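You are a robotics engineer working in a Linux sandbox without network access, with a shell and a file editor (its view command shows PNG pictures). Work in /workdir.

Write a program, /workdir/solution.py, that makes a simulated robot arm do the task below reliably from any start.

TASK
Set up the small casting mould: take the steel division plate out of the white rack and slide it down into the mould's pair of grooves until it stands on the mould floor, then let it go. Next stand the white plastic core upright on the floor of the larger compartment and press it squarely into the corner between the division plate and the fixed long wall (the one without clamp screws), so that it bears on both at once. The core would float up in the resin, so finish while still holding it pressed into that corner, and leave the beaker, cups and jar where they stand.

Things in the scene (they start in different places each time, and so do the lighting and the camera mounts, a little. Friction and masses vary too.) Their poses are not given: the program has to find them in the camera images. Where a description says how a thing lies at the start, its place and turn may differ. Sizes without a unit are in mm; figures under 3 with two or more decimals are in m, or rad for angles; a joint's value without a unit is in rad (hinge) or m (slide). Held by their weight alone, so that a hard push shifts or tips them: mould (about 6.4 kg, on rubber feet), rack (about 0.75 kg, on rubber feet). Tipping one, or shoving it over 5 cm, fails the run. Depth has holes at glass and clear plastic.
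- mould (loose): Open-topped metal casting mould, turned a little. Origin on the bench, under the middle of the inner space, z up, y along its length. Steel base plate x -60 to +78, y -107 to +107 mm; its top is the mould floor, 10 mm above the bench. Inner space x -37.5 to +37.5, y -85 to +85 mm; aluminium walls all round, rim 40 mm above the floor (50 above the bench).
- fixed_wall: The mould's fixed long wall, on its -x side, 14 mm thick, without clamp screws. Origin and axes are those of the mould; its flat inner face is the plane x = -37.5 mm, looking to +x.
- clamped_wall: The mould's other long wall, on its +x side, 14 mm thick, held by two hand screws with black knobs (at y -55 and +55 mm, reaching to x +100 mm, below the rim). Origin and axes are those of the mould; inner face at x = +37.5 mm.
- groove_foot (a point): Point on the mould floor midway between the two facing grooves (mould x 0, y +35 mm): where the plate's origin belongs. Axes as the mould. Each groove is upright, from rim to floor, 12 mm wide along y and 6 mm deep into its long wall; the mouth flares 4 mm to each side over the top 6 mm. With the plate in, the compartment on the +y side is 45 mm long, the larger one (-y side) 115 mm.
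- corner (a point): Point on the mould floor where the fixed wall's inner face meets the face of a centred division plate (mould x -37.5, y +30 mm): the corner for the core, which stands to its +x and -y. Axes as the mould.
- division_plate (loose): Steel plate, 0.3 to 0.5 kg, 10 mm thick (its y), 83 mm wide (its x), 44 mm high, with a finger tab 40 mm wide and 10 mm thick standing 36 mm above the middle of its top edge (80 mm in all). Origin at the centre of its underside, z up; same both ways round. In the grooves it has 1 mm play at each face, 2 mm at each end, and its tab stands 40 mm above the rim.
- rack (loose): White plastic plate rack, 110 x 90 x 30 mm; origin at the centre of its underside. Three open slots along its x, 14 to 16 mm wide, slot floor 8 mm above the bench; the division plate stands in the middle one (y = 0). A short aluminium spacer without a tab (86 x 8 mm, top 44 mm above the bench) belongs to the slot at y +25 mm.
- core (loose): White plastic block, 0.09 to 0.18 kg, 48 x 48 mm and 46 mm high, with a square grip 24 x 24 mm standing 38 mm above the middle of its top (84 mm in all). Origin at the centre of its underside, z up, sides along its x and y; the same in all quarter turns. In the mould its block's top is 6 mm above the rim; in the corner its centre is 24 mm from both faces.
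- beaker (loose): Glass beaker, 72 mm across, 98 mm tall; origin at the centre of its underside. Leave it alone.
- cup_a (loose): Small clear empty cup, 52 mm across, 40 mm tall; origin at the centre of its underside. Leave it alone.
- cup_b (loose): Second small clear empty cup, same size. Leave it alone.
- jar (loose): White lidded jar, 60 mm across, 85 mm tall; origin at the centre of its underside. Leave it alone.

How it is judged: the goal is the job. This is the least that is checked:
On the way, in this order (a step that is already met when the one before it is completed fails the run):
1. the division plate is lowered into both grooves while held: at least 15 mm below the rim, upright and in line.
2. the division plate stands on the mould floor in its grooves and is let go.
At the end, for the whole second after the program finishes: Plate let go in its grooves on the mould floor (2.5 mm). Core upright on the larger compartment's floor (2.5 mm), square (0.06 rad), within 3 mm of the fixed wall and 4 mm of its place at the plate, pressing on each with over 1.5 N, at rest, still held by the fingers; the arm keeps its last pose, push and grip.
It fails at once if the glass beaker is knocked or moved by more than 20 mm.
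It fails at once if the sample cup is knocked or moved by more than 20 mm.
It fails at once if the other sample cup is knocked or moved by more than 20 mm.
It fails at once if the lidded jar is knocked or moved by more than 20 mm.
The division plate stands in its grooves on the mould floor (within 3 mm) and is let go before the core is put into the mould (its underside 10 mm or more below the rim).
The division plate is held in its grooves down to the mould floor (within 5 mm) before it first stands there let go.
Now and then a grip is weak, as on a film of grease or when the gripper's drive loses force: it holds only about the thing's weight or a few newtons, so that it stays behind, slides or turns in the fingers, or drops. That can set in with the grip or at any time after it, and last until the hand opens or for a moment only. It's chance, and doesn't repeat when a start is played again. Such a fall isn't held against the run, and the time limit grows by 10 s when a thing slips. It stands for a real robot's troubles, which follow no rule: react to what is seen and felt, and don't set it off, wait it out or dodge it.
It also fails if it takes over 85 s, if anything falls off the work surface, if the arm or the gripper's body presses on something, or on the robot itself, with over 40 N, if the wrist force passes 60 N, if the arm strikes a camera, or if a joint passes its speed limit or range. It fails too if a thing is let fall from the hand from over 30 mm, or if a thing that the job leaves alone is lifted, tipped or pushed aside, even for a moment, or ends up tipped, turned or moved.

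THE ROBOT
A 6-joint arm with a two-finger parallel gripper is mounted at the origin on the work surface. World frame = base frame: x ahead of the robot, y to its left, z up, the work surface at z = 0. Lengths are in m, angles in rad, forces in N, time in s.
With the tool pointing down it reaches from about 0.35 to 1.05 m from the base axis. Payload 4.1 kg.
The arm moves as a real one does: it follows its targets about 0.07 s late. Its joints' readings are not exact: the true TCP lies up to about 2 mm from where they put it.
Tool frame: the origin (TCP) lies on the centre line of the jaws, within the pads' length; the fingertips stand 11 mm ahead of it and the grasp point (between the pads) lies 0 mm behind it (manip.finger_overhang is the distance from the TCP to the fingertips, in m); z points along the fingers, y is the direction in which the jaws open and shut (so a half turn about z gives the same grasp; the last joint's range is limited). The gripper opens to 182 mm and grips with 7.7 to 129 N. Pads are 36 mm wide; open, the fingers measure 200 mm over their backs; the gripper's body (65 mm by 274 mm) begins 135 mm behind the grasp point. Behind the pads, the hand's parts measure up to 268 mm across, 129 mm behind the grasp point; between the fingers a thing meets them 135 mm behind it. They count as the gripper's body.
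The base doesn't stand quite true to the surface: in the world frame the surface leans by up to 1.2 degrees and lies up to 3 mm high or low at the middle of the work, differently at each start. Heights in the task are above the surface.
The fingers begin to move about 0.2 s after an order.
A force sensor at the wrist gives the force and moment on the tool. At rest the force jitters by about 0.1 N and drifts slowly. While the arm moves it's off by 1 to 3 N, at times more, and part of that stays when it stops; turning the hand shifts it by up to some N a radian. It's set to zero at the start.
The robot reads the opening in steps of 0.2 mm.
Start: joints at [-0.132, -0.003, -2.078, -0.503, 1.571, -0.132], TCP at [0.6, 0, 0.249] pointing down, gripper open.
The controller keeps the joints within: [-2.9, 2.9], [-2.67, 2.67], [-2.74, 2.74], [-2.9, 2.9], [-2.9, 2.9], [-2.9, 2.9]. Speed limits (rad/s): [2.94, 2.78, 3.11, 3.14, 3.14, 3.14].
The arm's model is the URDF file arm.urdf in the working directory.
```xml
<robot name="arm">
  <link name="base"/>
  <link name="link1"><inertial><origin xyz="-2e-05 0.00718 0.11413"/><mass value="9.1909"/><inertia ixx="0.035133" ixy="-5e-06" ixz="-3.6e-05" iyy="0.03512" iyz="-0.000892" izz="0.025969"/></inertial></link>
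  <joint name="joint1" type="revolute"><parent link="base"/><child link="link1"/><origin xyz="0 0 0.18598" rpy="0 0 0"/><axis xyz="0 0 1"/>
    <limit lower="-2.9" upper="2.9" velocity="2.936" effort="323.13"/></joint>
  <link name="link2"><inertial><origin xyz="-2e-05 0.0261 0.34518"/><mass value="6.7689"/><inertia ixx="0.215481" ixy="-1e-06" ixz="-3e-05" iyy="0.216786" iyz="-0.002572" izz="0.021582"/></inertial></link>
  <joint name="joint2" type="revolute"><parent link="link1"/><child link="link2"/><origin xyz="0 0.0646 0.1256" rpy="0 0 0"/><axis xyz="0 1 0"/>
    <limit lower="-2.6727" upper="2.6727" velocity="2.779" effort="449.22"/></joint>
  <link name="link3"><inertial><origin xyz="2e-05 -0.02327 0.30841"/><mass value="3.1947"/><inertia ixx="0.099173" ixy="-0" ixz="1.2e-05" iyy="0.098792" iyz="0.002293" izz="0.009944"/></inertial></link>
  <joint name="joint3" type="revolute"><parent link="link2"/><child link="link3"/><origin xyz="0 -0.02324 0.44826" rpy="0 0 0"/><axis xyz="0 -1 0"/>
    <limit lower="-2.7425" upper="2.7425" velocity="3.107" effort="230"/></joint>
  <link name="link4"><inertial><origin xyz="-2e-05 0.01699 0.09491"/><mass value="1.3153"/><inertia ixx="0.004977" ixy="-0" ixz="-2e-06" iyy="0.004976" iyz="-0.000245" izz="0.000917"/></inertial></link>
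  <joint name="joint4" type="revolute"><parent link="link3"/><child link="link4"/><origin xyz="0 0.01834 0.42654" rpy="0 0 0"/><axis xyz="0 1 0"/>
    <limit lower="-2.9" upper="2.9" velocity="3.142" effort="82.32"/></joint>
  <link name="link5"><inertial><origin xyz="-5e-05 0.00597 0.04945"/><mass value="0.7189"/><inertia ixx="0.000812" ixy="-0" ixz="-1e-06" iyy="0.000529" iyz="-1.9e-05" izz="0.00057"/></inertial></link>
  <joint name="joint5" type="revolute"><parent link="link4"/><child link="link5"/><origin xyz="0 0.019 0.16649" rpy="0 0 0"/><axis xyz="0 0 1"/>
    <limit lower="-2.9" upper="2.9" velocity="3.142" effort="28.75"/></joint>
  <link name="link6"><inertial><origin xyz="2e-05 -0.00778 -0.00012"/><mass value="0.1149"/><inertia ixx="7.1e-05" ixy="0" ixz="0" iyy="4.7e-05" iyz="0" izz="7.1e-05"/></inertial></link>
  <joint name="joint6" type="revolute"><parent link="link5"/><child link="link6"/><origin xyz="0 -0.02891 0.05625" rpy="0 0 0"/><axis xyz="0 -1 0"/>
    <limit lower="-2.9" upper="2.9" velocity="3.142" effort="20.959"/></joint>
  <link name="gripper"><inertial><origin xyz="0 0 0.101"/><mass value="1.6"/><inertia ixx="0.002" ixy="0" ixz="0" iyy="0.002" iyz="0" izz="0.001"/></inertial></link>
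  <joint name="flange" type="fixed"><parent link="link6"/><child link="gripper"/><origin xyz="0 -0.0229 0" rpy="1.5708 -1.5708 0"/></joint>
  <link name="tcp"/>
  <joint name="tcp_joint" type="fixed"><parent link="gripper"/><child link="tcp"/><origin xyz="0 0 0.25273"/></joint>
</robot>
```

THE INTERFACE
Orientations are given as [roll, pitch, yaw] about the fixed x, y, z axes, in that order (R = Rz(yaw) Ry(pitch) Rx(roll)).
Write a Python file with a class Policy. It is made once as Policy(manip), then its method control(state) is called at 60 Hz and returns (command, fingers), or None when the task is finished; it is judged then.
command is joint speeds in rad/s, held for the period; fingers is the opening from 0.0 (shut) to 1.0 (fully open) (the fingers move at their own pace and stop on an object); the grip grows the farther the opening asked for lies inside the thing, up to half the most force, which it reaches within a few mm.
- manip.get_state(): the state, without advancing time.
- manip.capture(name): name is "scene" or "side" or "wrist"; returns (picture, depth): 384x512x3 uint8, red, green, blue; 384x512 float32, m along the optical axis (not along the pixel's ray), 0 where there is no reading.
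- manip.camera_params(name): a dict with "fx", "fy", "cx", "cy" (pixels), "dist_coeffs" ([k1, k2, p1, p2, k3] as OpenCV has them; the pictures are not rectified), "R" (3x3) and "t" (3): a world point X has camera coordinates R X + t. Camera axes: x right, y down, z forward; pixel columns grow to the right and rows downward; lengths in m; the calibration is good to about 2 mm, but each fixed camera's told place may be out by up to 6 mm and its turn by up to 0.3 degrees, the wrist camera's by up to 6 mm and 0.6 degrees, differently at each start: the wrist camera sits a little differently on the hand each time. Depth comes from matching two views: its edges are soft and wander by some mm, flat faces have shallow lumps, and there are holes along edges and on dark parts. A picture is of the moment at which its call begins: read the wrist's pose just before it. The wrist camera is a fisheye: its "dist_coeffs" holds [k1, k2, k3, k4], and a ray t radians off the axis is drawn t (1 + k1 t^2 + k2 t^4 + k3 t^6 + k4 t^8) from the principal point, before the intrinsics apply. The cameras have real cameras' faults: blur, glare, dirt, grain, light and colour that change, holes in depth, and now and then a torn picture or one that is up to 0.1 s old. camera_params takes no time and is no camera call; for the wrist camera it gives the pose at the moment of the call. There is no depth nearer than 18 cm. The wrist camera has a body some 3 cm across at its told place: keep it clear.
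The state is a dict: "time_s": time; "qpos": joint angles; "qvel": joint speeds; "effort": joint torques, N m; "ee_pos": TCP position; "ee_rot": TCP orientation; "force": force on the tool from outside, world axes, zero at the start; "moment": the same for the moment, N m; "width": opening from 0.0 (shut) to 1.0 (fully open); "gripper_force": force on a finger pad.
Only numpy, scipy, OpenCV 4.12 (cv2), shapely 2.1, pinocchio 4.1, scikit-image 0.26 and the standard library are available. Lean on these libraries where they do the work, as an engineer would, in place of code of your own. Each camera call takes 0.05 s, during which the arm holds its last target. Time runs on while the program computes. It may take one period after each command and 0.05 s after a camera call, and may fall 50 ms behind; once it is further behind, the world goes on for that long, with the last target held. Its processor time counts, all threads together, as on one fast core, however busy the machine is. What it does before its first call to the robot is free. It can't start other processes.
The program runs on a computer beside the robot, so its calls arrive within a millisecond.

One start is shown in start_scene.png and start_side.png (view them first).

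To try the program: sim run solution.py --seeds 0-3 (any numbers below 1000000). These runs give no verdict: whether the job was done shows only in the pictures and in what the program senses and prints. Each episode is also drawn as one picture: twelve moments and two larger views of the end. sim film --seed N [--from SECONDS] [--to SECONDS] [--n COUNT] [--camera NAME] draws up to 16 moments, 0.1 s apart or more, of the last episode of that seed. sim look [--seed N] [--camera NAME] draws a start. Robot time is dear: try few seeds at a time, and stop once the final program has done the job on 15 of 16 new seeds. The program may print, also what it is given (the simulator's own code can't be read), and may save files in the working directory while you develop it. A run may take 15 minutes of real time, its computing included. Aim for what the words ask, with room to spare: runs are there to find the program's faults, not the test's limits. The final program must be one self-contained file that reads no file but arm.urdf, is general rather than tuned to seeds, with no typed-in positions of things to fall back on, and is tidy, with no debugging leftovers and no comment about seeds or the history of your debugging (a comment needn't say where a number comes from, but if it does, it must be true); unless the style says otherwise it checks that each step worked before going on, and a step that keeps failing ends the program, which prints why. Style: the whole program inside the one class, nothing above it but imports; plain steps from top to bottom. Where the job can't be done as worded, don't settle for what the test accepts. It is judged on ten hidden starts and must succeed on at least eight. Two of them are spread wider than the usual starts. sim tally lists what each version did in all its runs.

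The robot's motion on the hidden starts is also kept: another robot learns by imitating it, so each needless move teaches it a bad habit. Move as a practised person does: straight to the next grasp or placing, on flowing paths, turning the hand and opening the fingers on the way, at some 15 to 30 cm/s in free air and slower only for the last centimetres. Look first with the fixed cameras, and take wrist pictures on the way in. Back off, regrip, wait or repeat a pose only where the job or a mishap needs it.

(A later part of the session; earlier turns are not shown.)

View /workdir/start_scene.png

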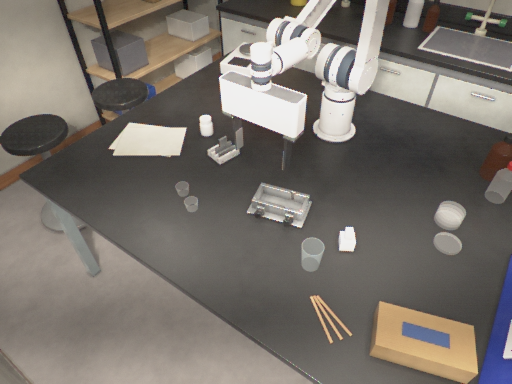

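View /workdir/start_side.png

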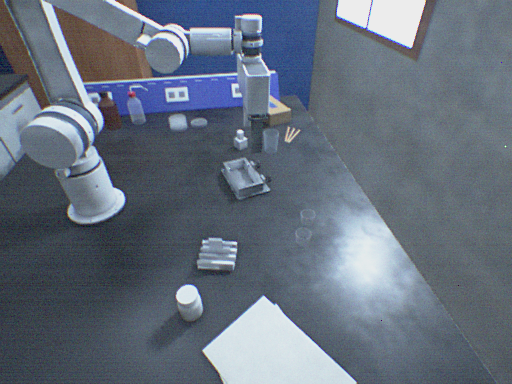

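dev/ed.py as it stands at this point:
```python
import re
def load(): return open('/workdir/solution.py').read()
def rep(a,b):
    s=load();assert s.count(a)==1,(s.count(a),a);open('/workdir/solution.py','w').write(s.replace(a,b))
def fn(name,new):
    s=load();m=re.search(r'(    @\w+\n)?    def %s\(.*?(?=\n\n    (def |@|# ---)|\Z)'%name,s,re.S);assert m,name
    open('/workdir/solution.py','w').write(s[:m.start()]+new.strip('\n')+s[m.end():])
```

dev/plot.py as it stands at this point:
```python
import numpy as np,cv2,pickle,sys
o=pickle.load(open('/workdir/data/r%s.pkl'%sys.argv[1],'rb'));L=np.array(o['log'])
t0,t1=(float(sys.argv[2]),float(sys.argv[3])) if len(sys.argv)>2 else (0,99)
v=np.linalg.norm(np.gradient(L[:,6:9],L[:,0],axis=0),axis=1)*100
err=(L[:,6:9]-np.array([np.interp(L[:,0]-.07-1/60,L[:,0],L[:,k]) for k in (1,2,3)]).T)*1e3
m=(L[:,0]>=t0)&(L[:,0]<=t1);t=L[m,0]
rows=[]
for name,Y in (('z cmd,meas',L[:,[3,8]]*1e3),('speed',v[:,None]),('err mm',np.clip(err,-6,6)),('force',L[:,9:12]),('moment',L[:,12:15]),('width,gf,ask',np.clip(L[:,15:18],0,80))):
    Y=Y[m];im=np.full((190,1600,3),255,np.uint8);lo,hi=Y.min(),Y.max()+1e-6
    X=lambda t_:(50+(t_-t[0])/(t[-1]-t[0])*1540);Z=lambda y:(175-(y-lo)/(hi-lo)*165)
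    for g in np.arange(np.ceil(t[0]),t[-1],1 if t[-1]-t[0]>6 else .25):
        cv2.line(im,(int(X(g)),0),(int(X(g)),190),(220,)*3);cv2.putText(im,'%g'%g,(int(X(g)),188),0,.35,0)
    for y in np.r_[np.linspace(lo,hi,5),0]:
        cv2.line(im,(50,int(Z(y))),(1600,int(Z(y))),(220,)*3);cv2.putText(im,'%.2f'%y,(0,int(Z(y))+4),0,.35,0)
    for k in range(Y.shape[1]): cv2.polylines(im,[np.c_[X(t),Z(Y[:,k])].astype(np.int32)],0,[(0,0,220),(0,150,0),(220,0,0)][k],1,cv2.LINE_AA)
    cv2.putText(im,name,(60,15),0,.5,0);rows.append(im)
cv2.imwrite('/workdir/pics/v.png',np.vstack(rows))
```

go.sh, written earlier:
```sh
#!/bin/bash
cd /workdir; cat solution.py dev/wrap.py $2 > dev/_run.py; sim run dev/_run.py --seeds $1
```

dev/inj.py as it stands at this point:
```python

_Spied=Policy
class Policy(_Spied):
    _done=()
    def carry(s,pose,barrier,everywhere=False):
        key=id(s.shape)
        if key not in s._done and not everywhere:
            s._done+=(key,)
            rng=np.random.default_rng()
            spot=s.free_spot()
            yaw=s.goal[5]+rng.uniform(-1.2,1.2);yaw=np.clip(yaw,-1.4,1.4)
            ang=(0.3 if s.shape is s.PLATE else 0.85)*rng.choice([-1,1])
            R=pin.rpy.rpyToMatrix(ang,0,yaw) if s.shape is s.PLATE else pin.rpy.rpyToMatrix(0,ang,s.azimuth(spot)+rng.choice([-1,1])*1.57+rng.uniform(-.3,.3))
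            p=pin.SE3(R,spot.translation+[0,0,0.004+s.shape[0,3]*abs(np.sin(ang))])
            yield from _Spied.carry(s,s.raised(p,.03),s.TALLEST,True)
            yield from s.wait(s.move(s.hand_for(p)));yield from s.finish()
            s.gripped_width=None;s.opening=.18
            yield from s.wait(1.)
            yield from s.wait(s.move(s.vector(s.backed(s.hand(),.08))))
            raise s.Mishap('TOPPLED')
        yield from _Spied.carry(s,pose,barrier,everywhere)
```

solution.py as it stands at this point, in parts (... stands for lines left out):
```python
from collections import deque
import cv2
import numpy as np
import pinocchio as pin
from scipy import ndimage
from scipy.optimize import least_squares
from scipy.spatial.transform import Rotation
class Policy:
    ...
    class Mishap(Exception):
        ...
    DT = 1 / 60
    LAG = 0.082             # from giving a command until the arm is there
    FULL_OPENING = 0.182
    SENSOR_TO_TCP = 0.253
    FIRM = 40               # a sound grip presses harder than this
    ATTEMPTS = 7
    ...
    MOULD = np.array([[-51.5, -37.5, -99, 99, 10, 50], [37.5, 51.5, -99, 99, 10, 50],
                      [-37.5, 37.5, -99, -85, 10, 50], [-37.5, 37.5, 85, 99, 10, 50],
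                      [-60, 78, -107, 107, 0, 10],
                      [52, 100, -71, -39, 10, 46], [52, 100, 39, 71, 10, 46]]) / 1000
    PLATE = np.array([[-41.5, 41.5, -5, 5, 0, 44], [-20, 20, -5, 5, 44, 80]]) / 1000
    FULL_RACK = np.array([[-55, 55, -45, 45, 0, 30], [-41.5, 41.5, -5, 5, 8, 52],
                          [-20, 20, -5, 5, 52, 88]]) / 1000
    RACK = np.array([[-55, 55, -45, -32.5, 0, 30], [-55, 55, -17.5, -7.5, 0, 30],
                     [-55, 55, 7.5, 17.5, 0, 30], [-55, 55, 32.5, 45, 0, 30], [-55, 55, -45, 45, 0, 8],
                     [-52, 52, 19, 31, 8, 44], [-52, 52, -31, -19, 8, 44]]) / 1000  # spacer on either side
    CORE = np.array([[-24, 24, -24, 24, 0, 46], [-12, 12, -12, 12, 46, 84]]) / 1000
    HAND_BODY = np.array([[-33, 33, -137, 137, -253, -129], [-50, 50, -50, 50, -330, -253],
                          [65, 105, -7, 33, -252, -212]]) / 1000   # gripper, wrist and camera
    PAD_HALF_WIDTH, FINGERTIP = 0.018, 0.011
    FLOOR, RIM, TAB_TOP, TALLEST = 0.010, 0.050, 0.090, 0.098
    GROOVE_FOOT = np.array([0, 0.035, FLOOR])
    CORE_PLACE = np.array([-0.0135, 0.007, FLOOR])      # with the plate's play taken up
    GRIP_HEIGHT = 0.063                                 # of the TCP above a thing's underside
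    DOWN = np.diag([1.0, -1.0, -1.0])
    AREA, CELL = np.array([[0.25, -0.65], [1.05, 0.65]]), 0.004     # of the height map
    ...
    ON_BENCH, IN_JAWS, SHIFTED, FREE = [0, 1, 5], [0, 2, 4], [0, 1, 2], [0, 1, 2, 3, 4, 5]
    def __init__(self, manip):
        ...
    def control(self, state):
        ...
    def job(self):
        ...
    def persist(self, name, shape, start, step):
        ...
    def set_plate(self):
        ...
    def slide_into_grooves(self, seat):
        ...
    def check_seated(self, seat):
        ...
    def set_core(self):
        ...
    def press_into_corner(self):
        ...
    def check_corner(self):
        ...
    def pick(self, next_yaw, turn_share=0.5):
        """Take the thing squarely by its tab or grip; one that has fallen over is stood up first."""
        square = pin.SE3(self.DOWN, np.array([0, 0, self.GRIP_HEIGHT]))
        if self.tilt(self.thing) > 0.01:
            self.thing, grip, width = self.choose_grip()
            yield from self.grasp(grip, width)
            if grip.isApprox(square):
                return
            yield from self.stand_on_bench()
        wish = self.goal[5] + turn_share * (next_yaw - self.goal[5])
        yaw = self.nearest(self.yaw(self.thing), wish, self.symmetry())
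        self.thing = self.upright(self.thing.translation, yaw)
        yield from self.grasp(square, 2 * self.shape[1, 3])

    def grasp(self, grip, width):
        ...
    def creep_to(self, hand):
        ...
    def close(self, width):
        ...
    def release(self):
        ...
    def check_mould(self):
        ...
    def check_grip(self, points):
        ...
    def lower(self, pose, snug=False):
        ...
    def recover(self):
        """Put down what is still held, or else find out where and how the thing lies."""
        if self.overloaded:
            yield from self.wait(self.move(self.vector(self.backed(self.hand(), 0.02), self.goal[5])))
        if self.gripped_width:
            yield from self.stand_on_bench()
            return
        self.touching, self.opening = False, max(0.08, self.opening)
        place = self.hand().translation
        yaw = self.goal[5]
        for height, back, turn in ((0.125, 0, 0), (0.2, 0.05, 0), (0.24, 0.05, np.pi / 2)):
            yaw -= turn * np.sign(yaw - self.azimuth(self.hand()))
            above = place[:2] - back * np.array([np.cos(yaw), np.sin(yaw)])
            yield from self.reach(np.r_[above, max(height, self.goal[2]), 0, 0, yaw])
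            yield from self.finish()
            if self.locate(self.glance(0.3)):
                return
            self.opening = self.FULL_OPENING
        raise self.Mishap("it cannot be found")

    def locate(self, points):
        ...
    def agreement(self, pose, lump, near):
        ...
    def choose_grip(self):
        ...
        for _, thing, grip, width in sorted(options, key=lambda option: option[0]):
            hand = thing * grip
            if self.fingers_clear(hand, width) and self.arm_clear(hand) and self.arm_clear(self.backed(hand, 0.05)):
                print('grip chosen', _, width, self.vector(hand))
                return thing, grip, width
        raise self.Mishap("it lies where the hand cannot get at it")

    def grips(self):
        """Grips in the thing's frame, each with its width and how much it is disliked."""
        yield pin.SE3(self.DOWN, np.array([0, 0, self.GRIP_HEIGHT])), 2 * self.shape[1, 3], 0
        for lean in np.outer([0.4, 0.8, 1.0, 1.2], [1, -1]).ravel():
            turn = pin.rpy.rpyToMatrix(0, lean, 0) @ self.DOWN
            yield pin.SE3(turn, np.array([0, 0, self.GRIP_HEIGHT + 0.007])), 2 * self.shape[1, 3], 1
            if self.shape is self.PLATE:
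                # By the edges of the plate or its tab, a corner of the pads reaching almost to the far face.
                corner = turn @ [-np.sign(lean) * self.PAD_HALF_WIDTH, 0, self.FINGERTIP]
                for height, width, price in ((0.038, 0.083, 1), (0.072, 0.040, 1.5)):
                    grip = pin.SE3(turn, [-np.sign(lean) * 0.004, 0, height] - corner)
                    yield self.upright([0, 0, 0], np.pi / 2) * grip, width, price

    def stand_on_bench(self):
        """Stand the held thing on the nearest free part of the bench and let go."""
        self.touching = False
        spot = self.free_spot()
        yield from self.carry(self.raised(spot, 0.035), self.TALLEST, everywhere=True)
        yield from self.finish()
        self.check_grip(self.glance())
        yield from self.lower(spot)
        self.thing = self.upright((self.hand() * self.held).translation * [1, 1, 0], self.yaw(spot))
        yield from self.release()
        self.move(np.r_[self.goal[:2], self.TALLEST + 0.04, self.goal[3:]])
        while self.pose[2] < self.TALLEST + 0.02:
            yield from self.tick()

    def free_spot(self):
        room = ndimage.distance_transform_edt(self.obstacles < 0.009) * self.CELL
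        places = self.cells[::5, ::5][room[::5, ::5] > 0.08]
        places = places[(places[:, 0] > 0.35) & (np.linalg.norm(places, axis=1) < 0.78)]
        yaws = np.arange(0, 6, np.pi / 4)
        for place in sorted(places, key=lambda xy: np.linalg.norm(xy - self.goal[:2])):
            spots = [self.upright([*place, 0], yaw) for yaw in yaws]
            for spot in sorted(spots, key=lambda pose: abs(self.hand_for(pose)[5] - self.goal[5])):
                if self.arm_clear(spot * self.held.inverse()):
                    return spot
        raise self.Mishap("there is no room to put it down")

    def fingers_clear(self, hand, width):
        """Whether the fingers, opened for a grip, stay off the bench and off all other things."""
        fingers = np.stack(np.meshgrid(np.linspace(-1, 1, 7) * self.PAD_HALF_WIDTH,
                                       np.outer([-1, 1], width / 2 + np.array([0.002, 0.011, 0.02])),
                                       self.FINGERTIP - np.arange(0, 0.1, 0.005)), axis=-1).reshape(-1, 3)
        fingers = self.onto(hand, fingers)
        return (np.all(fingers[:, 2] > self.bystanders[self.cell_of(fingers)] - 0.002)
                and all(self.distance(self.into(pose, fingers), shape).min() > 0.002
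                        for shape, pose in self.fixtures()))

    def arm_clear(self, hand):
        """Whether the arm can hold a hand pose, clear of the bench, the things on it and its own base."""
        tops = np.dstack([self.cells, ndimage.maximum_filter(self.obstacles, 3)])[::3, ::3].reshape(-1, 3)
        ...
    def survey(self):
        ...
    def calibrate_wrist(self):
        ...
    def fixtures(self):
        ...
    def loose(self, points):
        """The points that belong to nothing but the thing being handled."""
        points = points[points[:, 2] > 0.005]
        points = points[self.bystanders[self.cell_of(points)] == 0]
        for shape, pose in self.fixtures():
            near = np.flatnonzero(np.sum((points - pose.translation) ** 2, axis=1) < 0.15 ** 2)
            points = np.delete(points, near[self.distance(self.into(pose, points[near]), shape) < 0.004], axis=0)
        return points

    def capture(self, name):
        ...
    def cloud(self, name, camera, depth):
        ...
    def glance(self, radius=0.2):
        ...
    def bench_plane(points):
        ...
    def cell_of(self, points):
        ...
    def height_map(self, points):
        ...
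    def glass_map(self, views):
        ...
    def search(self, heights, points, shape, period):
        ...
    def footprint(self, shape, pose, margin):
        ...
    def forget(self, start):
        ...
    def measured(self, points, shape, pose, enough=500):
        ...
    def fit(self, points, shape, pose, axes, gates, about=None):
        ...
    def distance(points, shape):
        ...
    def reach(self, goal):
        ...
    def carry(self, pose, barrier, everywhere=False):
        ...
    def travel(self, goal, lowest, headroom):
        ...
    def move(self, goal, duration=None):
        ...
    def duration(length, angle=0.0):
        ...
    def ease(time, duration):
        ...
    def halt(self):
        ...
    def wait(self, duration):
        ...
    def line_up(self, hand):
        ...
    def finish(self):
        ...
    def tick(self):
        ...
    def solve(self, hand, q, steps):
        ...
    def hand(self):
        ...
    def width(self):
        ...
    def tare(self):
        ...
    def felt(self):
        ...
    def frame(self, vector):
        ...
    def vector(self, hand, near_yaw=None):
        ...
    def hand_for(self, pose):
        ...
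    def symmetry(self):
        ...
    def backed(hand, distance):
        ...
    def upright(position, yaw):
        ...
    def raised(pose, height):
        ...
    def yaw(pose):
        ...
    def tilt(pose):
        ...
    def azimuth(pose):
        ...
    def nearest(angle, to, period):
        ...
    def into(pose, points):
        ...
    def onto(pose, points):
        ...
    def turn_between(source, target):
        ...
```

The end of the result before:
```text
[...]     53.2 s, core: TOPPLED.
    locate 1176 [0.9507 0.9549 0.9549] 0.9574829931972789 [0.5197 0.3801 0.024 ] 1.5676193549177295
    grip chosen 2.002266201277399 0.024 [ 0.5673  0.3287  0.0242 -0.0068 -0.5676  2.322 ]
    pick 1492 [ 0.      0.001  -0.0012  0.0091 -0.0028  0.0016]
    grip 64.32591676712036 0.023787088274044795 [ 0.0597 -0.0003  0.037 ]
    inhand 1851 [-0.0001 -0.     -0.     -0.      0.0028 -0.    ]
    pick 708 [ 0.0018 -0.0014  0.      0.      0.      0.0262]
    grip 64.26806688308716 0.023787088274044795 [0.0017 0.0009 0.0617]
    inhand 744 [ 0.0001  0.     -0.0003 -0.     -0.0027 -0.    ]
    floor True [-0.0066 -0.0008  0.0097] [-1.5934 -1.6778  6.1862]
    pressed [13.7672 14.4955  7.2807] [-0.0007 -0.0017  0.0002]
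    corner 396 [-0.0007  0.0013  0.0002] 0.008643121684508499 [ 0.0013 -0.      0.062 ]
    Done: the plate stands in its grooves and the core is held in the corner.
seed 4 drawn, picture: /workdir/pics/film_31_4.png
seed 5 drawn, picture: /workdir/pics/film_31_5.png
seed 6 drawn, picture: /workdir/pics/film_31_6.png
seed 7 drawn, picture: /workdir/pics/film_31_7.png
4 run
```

```bash
cd /workdir/dev; cat > t4.py <<'E'
import sys,os,glob,pickle,numpy as np,cv2,pinocchio as pin
os.chdir('/workdir');sys.path.insert(0,'.')
np.set_printoptions(suppress=True,precision=3)
from solution import Policy
class M:
    def __init__(s,o): s.p=o['pics'];s.i=0
    def get_state(s): return s.p[s.i][1]
    def camera_params(s,n): return s.p[s.i][2]
    def capture(s,n): s.i+=1;return s.p[s.i-1][3:5]
def load(k):
    o=pickle.load(open('data/r%s.pkl'%k,'rb'));m=M(o);s=Policy(m);s.state=m.get_state();s.survey();return s,m,o
if __name__=='__main__':
    s,m,o=load(24508);s.shape=s.PLATE;s.forget(s.plate_start);s.shape=s.CORE;s.forget(s.core_start)
    s.other=(s.PLATE,s.mould*s.upright(s.GROOVE_FOOT,0));m.i=len(m.p)-1
    s.locate(s.glance(.3));print(s.thing,s.mould)
    s.q=s.state['qpos'];s.pose=s.goal=s.vector(s.hand())
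    tops=np.dstack([s.cells,s.obstacles]).reshape(-1,3)
    for spin in np.arange(0,6,s.symmetry()):
        for g,w,p in s.grips():
            h=s.thing*s.upright([0,0,0],spin)*g
            if np.arccos(-h.rotation[2,2])<.95:
                a=s.arm_clear(h);print(s.vector(h),s.fingers_clear(h,w),a,s.distance(s.into(h,tops),s.HAND_BODY).min().round(3),s.data.oMi[4].translation)
E
python3 t4.py | tail -22; sim film --seed 5 --from 33 --to 34 --n 1 --camera scene
```

```text
search [ 0.33   0.554 -0.034 -0.175]
search [ 0.221  0.402  0.206 -0.349]
search [ 0.197  0.442 -0.19  -0.087]
level -0.0 t 35.83
locate 837 [0.969 0.969 0.969] 0.965352449223417 [ 0.534 -0.224  0.023] 1.567077853458925
  R =
   -0.72546 -0.00544353    0.688243
   0.688253 3.86835e-05    0.725471
-0.00397575    0.999985  0.00371846
  p =  0.534179 -0.223958 0.0233259
   R =
 0.985035  0.172353         0
-0.172353  0.985035         0
        0         0         1
  p =  0.555167 -0.031727         0

[ 0.582 -0.173  0.024  0.006 -0.767 -2.334] False True 0.042 [ 0.532 -0.015  0.349]
[ 0.582 -0.173  0.024  0.005 -0.567 -2.332] False True 0.063 [ 0.484 -0.036  0.35 ]
[ 0.582 -0.173  0.024  0.004 -0.367 -2.331] False True 0.08 [ 0.441 -0.059  0.345]
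[ 0.582 -0.173  0.024 -0.006  0.767  0.808] False True 0.042 [ 0.532 -0.015  0.349]
[ 0.582 -0.173  0.024 -0.005  0.567  0.809] False True 0.063 [ 0.484 -0.036  0.35 ]
[ 0.582 -0.173  0.024 -0.004  0.367  0.81 ] False True 0.08 [ 0.441 -0.059  0.345]
picture: /workdir/dev/pics/part_0_5.png
```

```bash
cd /workdir/dev; rm -rf pics; cat > e6.py <<'E'
from ed import *
rep('points = points[points[:, 2] > 0.005]','points = points[points[:, 2] > 0.0075]')
rep('''        if self.tilt(self.thing) > 0.01:
            self.thing, grip, width = self.choose_grip()
            yield from self.grasp(grip, width)
            if grip.isApprox(square):
                return
            yield from self.stand_on_bench()
''','''        while self.tilt(self.thing) > 0.01:
            self.thing, grip, width = self.choose_grip()
            yield from self.grasp(grip, width)
            if grip.isApprox(square):
                return
            yield from self.put_on_bench()
''')
rep('''            yield from self.stand_on_bench()
            return''','''            yield from self.put_on_bench()
            return''')
fn('grips','''
    def grips(self):
        """Grips in the thing's frame, each with its width and how much it is disliked."""
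        width, length = 2 * self.shape[1, 3], self.shape[1, 5]
        yield pin.SE3(self.DOWN, np.array([0, 0, self.GRIP_HEIGHT])), width, 0
        for side in (1, -1):
            for lean in (0.4, 0.8, 1.0, 1.2, np.pi / 2):
                turn = pin.rpy.rpyToMatrix(0, side * lean, 0) @ self.DOWN
                price = 1 if lean < 1.3 else 2
                yield pin.SE3(turn, np.array([0, 0, self.GRIP_HEIGHT + 0.007])), width, price
                if self.shape is self.CORE:
                    continue
                # By the edges of the plate or its tab, a corner of the pads reaching almost to the far face.
                corner = turn @ [-side * self.PAD_HALF_WIDTH, 0, self.FINGERTIP]
                for height, across, extra in ((0.038, 0.083, 0), (0.062 + 0.013 * lean, 0.040, 0.5)):
                    grip = pin.SE3(turn, [-side * 0.004, 0, height] - corner)
                    yield self.upright([0, 0, 0], np.pi / 2) * grip, across, price + extra
            # Between its underside and its top, as it lies.
            turn = pin.rpy.rpyToMatrix(-side * np.pi / 2, 0, 0) @ self.DOWN
            yield pin.SE3(turn, np.array([0, side * 0.007, length / 2])), length, 2.2
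''')
fn('stand_on_bench','''
    def put_on_bench(self):
        """Put the held thing on a free part of the bench: standing if the grip allows, else lying."""
        self.touching = False
        spot = self.free_spot()
        yield from self.carry(self.raised(spot, 0.035), self.TALLEST, everywhere=True)
        yield from self.finish()
        self.check_grip(self.glance())
        yield from self.lower(spot)
        self.thing = spot
        yield from self.release()
        self.move(np.r_[self.goal[:2], self.TALLEST + 0.04, self.goal[3:]])
        while self.pose[2] < self.TALLEST + 0.02:
            yield from self.tick()
''')
fn('free_spot','''
    def free_spot(self):
        """The nearest pose on the bench with room for the held thing and the hand."""
        attitude, radius, yaws = pin.SE3.Identity(), 0.08, np.arange(8) * np.pi / 4
        if abs(self.held.rotation[2, 2]) < 0.2:
            # Laid across the arm's reach, it can be taken again with a slanted hand.
            lying = self.turn_between(self.held.rotation[:, 2], [0, 1, 0]) if abs(self.held.rotation[1, 2]) > 0.7 else None
            raise NotImplementedError
''')
fn('free_spot','''
    def free_spot(self):
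        """The nearest pose on the bench with room for the held thing and the hand."""
        attitude, radius, turns = pin.SE3.Identity(), 0.08, np.arange(8) * np.pi / 4
        if abs(self.held.rotation[2, 2]) < 0.2:
            # Laid across the arm's reach, it can be taken again with a slanted hand.
            up = -np.round(self.held.rotation[2])
            turn = np.array([np.cross([0, 0, 1], up), [0, 0, 1], up])
            attitude = pin.SE3(turn, np.array([0, -0.04, self.shape[0, 3]]))
            radius, turns = 0.11, np.array([0, np.pi])
        room = ndimage.distance_transform_edt(self.obstacles < 0.009) * self.CELL
        places = self.cells[::5, ::5][room[::5, ::5] > radius]
        places = places[(places[:, 0] > 0.35) & (np.abs(places[:, 1]) < 0.5) & (np.linalg.norm(places, axis=1) < 0.78)]
        for x, y in sorted(places, key=lambda place: np.linalg.norm(place - self.goal[:2])):
            spots = [self.upright([x, y, 0], np.arctan2(y, x) + turn) * attitude for turn in turns]
            for spot in sorted(spots, key=lambda pose: abs(self.hand_for(pose)[5] - self.goal[5])):
                if self.arm_clear(spot * self.held.inverse()):
                    return spot
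        raise self.Mishap("there is no room to put it down")
''')
rep('''        while self.tilt(self.thing) > 0.01:
            self.thing, grip''','''        for handlings in range(4):
            if self.tilt(self.thing) < 0.01:
                break
            if handlings == 3:
                raise self.Mishap("it cannot be stood up")
            self.thing, grip''')
E
python3 e6.py; python3 t4.py | tail -8; sed -i 's/spot=s.free_spot()/spot=s.free_spot();spot.rotation=np.eye(3)/; s/s.opening=.18/s.opening=.07/' inj.py; cat > inj2.py <<'E'

_Inj=Policy
class Policy(_Inj):
    _n=0
    def choose_grip(s):
        s._n+=1;s._flat=s._n%2==1
        return _Inj.choose_grip(s)
    def grips(s):
        G=list(_Inj.grips(s))
        if s._flat:
            G=[g for g in G if g[2]>=2]
            if os.getpid()%2: G=[g for g in G if g[2]==2.2]
        return G
E
cat inj.py inj2.py > inj3.py; ./go.sh 7-8 dev/inj3.py | grep -v -e level -e lineup -e search -e '  cal'
```

```text
[ 0.583 -0.173  0.024  0.003 -0.567 -2.333] False True 0.063 [ 0.485 -0.036  0.35 ]
[ 0.583 -0.173  0.024  0.003 -0.367 -2.332] False True 0.08 [ 0.441 -0.059  0.346]
[ 0.583 -0.173  0.024  0.002  0.004 -2.331] True True 0.1 [ 0.371 -0.104  0.325]
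[ 0.563 -0.194  0.03   0.004 -0.002 -0.76 ] True True 0.107 [ 0.355 -0.115  0.332]
[ 0.583 -0.173  0.024 -0.003  0.767  0.808] False True 0.042 [ 0.533 -0.015  0.349]
[ 0.583 -0.173  0.024 -0.003  0.567  0.809] False True 0.063 [ 0.485 -0.036  0.35 ]
[ 0.583 -0.173  0.024 -0.003  0.367  0.81 ] False True 0.08 [ 0.441 -0.059  0.346]
[ 0.583 -0.173  0.024 -0.002 -0.004  0.811] True True 0.1 [ 0.371 -0.104  0.325]
seed 7: stopped at 95.01 s: out of time (95.01 s, 1.4 s of it while the program computed)
  peaks (forces smoothed over 0.04 s; joint_speed as a share of its limit): {'wrist_N': 21.94, 'joint_speed': 0.71}
  printed:
    log 30585
    pick 285 [ 0.0007 -0.0021  0.      0.      0.      0.0304]
    grip 64.16615724563599 0.009849341238471674 [0.0011 0.0006 0.0613]
    7.5 s, plate: TOPPLED.
    locate 1165 [0.8438 0.9296 0.9322] 0.9356223175965666 [ 0.5576 -0.4539  0.0049] 1.572684274210969
    8.7 s, plate: it lies where the hand cannot get at it.
    locate 1189 [0.2708 0.3003 0.3541] 0.3456686291000841 [ 0.558  -0.4547  0.0019] 1.397191954102029
    locate 992 [0.8538 0.8589 0.9294] 0.9324596774193549 [ 0.5575 -0.4525  0.0049] 1.5726485577526284
    grip chosen 2.2466153757550784 0.083 [ 0.5393 -0.4351  0.0177 -0.003  -0.3726 -0.7594]
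    pick 2018 [ 0.0004 -0.     -0.0012 -0.0006 -0.003   0.0006]
    grip 65.09785834752378 0.08213978919631093 [0.0182 0.0007 0.0208]
    inhand 2409 [-0.     -0.      0.0009 -0.      0.     -0.    ]
    pick 275 [-0.0004 -0.0013  0.      0.      0.      0.0318]
    grip 64.46924328804016 0.009849341238471674 [ 0.0008 -0.0001  0.0612]
    mould [ 0.0017  0.0011  0.      0.     -0.     -0.0172]
    inhand 262 [ 0.0009  0.     -0.0004 -0.     -0.0114 -0.    ]
    seated True [0.0005 0.0352 0.01  ] [-0.7712 -0.0314  4.0753]
    check 398 [0.001  0.0004 0.0001]
    pick 713 [ 0.0068 -0.0052  0.      0.     -0.     -0.0412]
    grip 64.32349920272827 0.023787088274044795 [-0.0009 -0.0017  0.0641]
    36.0 s, core: TOPPLED.
    locate 697 [0.9828 0.9828 0.9828] 0.9827833572453372 [0.521  0.381  0.0243] 1.5691688411752465
    grip chosen 3.816268146961893 0.084 [ 0.553   0.3537  0.0314 -0.0016 -0.0099  0.8663]
    pick 1602 [-0.0005 -0.0004  0.0002 -0.0006  0.0198 -0.0109]
    grip 64.37334537506104 0.08362648221343874 [ 0.0001 -0.0422  0.0063]
    inhand 264 [-0.0001 -0.     -0.      0.     -0.     -0.0004]
    grip chosen 2.0471079923216178 0.024 [ 0.5886  0.4265  0.024  -0.      0.5708 -0.9025]
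    pick 207 [ 0.0047 -0.0026 -0.0049 -0.0278  0.0034  0.0873]
    pick 210 [ 0.0049 -0.0027 -0.005   0.0022  0.0012  0.0873]
    pick 204 [ 0.0062 -0.0019 -0.0048  0.053  -0.0441  0.0952]
    grip 0.0 0.013937747035573123 [-0.0585  0.0007  0.0386]
    53.2 s, core: the grip is not firm.
    53.2 s, core: the hand ran into something.
    53.4 s, core: the hand ran into something.
    locate 631 [0.1395 0.9635 0.9635] 0.9746434231378764 [0.5185 0.5143 0.0249] 1.5777590794674157
    grip chosen 3.8181407467991426 0.084 [0.5451 0.4817 0.0316 0.007  0.0083 0.6828]
    pick 1616 [ 0.0014 -0.0007  0.0001 -0.0043 -0.014   0.0135]
    grip 64.58924174308777 0.08362648221343874 [ 0.0001 -0.0424  0.0062]
    inhand 257 [ 0.0001  0.      0.      0.     -0.     -0.0064]
    grip chosen 1.8471290019548405 0.024 [ 0.57    0.4676  0.024   0.     -0.7708  2.2986]
    pick 319 [ 0.0012 -0.0004  0.0034  0.0089  0.02    0.0644]
    grip 0.0 0.013937747035573123 [0.0514 0.0004 0.0473]
    70.9 s, core: the grip is not firm.
    locate 1220 [0.4082 0.4172 0.9516] 0.9581967213114754 [0.4965 0.5527 0.024 ] 1.5662586284103683
    grip chosen 3.820267801009303 0.084 [ 0.5242  0.5212  0.0312 -0.0045  0.0016  0.7189]
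    pick 1581 [-0.0006 -0.      0.0004  0.0054  0.0077  0.0056]
    grip 64.31447982788086 0.08362648221343874 [ 0.0001 -0.042   0.0063]
    inhand 259 [ 0.0002 -0.0008 -0.     -0.      0.     -0.015 ]
    grip chosen 1.847121461689284 0.024 [ 0.57    0.4676  0.024   0.     -0.7708  2.2986]
    pick 329 [ 0.0011 -0.0006  0.0039  0.007   0.0181  0.049 ]
    grip 0.0 0.013937747035573123 [0.0515 0.0004 0.0473]
    87.3 s, core: the grip is not firm.
    locate 1201 [0.4238 0.4305 0.9575] 0.9616985845129059 [0.4954 0.5506 0.024 ] 1.567903234144371
    grip chosen 3.8186077962521066 0.084 [ 0.5242  0.5201  0.0311 -0.0029 -0.0081  0.7581]
    pick 1588 [ 0.0004 -0.     -0.      0.0027 -0.0185 -0.0024]
    grip 64.39751744270325 0.08362648221343874 [ 0.     -0.0424  0.0063]
seed 8: stopped at 85.00 s: out of time (85.0 s, 0.81 s of it while the program computed)
  peaks (forces smoothed over 0.04 s; joint_speed as a share of its limit): {'wrist_N': 31.84, 'joint_speed': 0.7}
  printed:
    log 30586
    pick 289 [-0.0047 -0.0005  0.      0.      0.      0.0105]
    grip 64.2427933216095 0.009849341238471674 [ 0.0003 -0.0005  0.0598]
    7.6 s, plate: TOPPLED.
    locate 1190 [0.8261 0.9185 0.9185] 0.9361344537815126 [0.4425 0.4298 0.0059] 1.57749237586261
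    grip chosen 3.6176864662848573 0.083 [0.4619 0.4349 0.0128 0.008  0.0067 0.2591]
    pick 2056 [ 0.0021  0.0009  0.0004  0.0061 -0.0172 -0.0057]
    13.4 s, plate: the hand ran into something.
    locate 2796 [0.0361 0.3462 0.8906] 0.898068669527897 [0.4996 0.4085 0.1102] 1.568248357425857
    grip chosen 1.8364247186255727 0.083 [ 0.4802  0.4349  0.1267 -0.0001 -0.7682 -0.9368]
    pick 0 [ 0.  0.  0. -0.  0. -0.]
    pick 0 [ 0.  0.  0. -0.  0. -0.]
    pick 0 [ 0.  0.  0. -0.  0. -0.]
    16.9 s, plate: it is not seen standing free where it should be.
    locate 1224 [0.8529 0.9412 0.942 ] 0.9436274509803921 [0.4379 0.4283 0.0056] 1.5777165590845539
    grip chosen 3.599538873630863 0.083 [0.4579 0.4287 0.0125 0.0005 0.0069 0.0213]
    pick 2050 [-0.0006  0.0004  0.0032  0.0056 -0.0097 -0.0039]
    grip 64.69730615615845 0.08251146245059288 [-0.0201  0.0001  0.0089]
    inhand 2801 [ 0.     -0.0001 -0.0008 -0.0032 -0.     -0.    ]
    grip chosen 1.8000713810250648 0.083 [ 0.4247  0.4749  0.0214  0.      0.7708 -0.741 ]
    pick 1123 [-0.0012  0.     -0.0027  0.0021 -0.001  -0.0018]
    grip 65.37302392004528 0.08195395256916997 [-0.0112  0.0015  0.0354]
    inhand 1717 [ 0.     -0.0009  0.0001 -0.008  -0.      0.    ]
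    pick 281 [ 0.0005 -0.0022  0.      0.      0.      0.0059]
    grip 64.2891776561737 0.009849341238471674 [ 0.0007 -0.0003  0.0594]
    mould [0.0021 0.0022 0.     0.     0.     0.006 ]
    inhand 262 [ 0.      0.      0.0003 -0.      0.0066 -0.    ]
    seated True [0.0008 0.0351 0.0106] [-1.8252 -0.2862  7.0331]
    check 409 [ 0.0017 -0.      0.0002]
    pick 731 [-0.0022  0.0053  0.      0.      0.      0.0159]
    grip 64.2953610420227 0.023787088274044795 [-0.0018  0.0003  0.0658]
    52.1 s, core: TOPPLED.
    locate 1122 [0.959  0.9599 0.9599] 0.9652406417112299 [ 0.4803 -0.3392  0.0238] 1.5668408195915613
    grip chosen 3.5724580278222042 0.024 [ 0.535  -0.2954  0.0241 -0.0058  0.004  -2.4663]
    pick 1541 [ 0.0001  0.      0.0006 -0.0086  0.003   0.0028]
    grip 64.03368473052979 0.023787088274044795 [ 0.0701 -0.0001  0.0001]
    inhand 2094 [-0.     -0.     -0.0003  0.      0.0006 -0.    ]
    grip chosen 1.8000190406917997 0.024 [ 0.5444 -0.2637  0.024   0.     -0.7708 -2.0715]
    pick 1368 [-0.0004 -0.0006 -0.0025 -0.0138  0.0145  0.0038]
    grip 64.05117273330688 0.023787088274044795 [0.0505 0.0001 0.0485]
    inhand 1657 [ 0.0003 -0.      0.0002 -0.     -0.0039 -0.    ]
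    pick 703 [ 0.0018  0.0007  0.      0.     -0.     -0.0075]
    grip 64.63069081306458 0.023787088274044795 [ 0.0006 -0.0009  0.0621]
    inhand 767 [-0.0003  0.      0.0005 -0.      0.0193 -0.0001]
    floor True [-0.0064  0.0004  0.0102] [-0.9253  0.044   5.7724]
    84.7 s, core: the push does not settle.
seed 7 drawn, picture: /workdir/pics/film_33_7.png
seed 8 drawn, picture: /workdir/pics/film_33_8.png
2 run
```

```bash
cd /workdir; python3 dev/plot.py 30586 76 85; sim film --seed 7 --from 60 --to 71 --n 12 --camera wrist
```

View /workdir/pics/v.png

```text
picture: /workdir/pics/part_3_7.png
```

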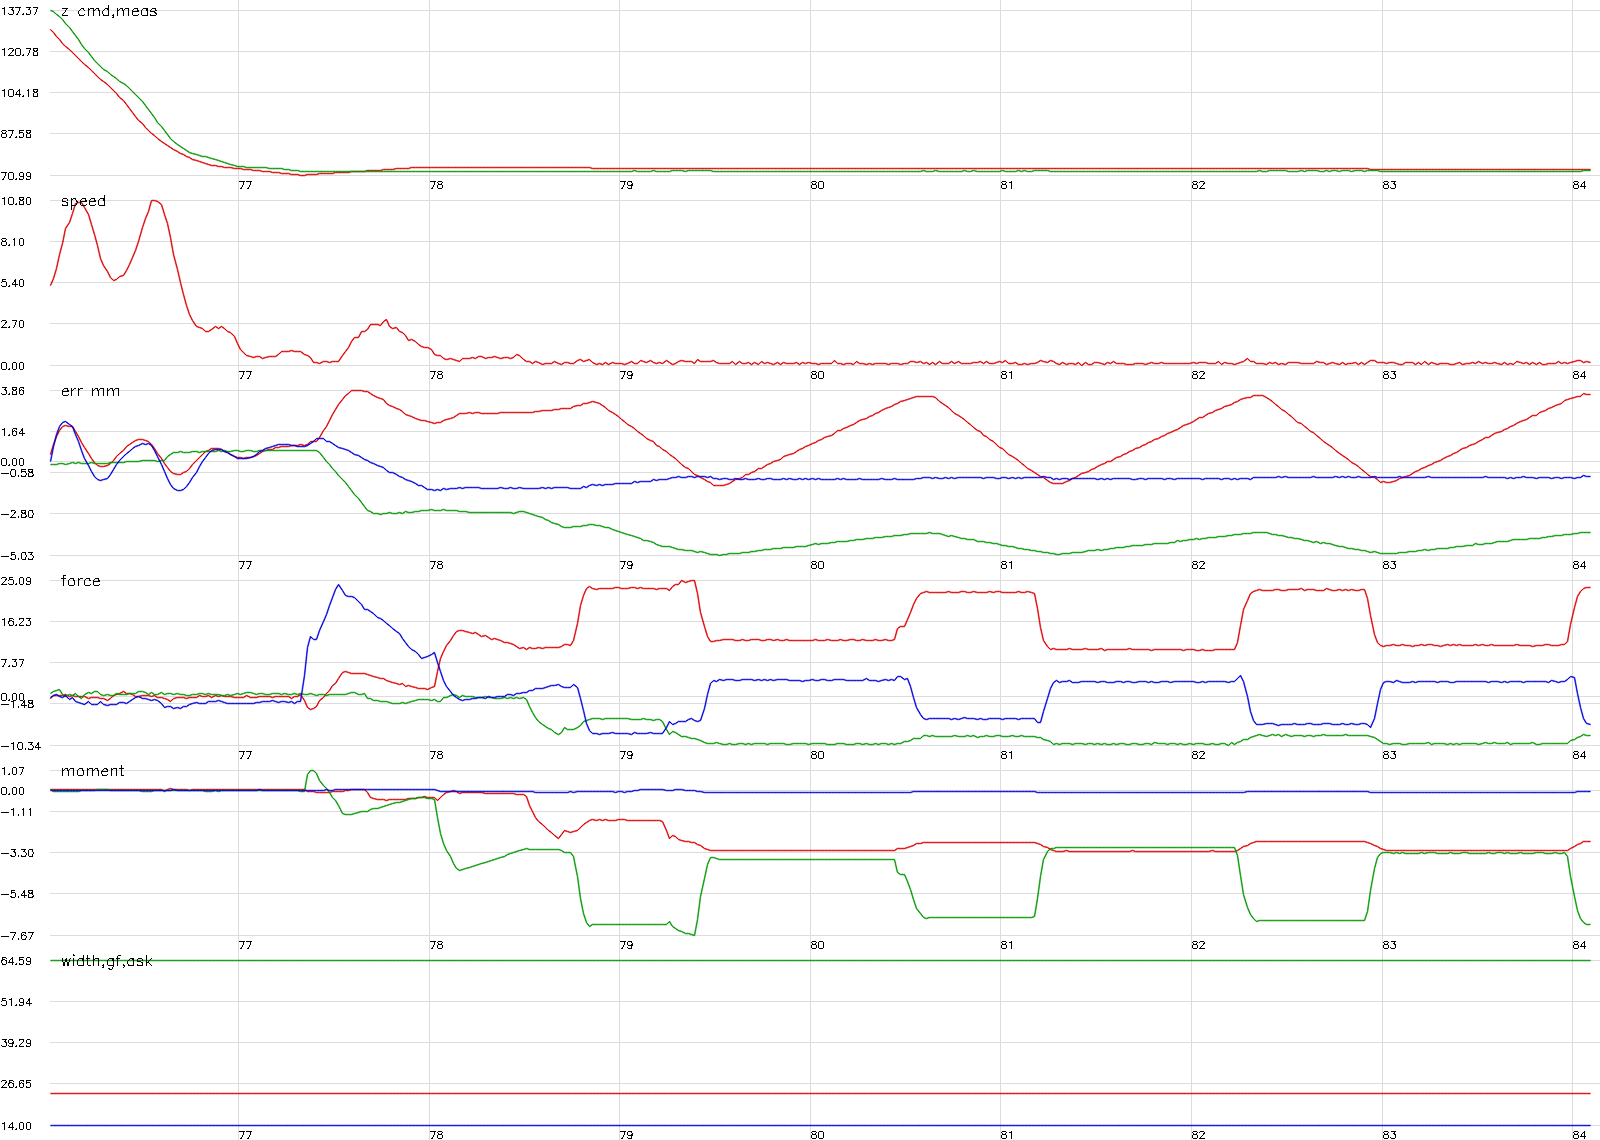

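View /workdir/pics/part_3_7.png

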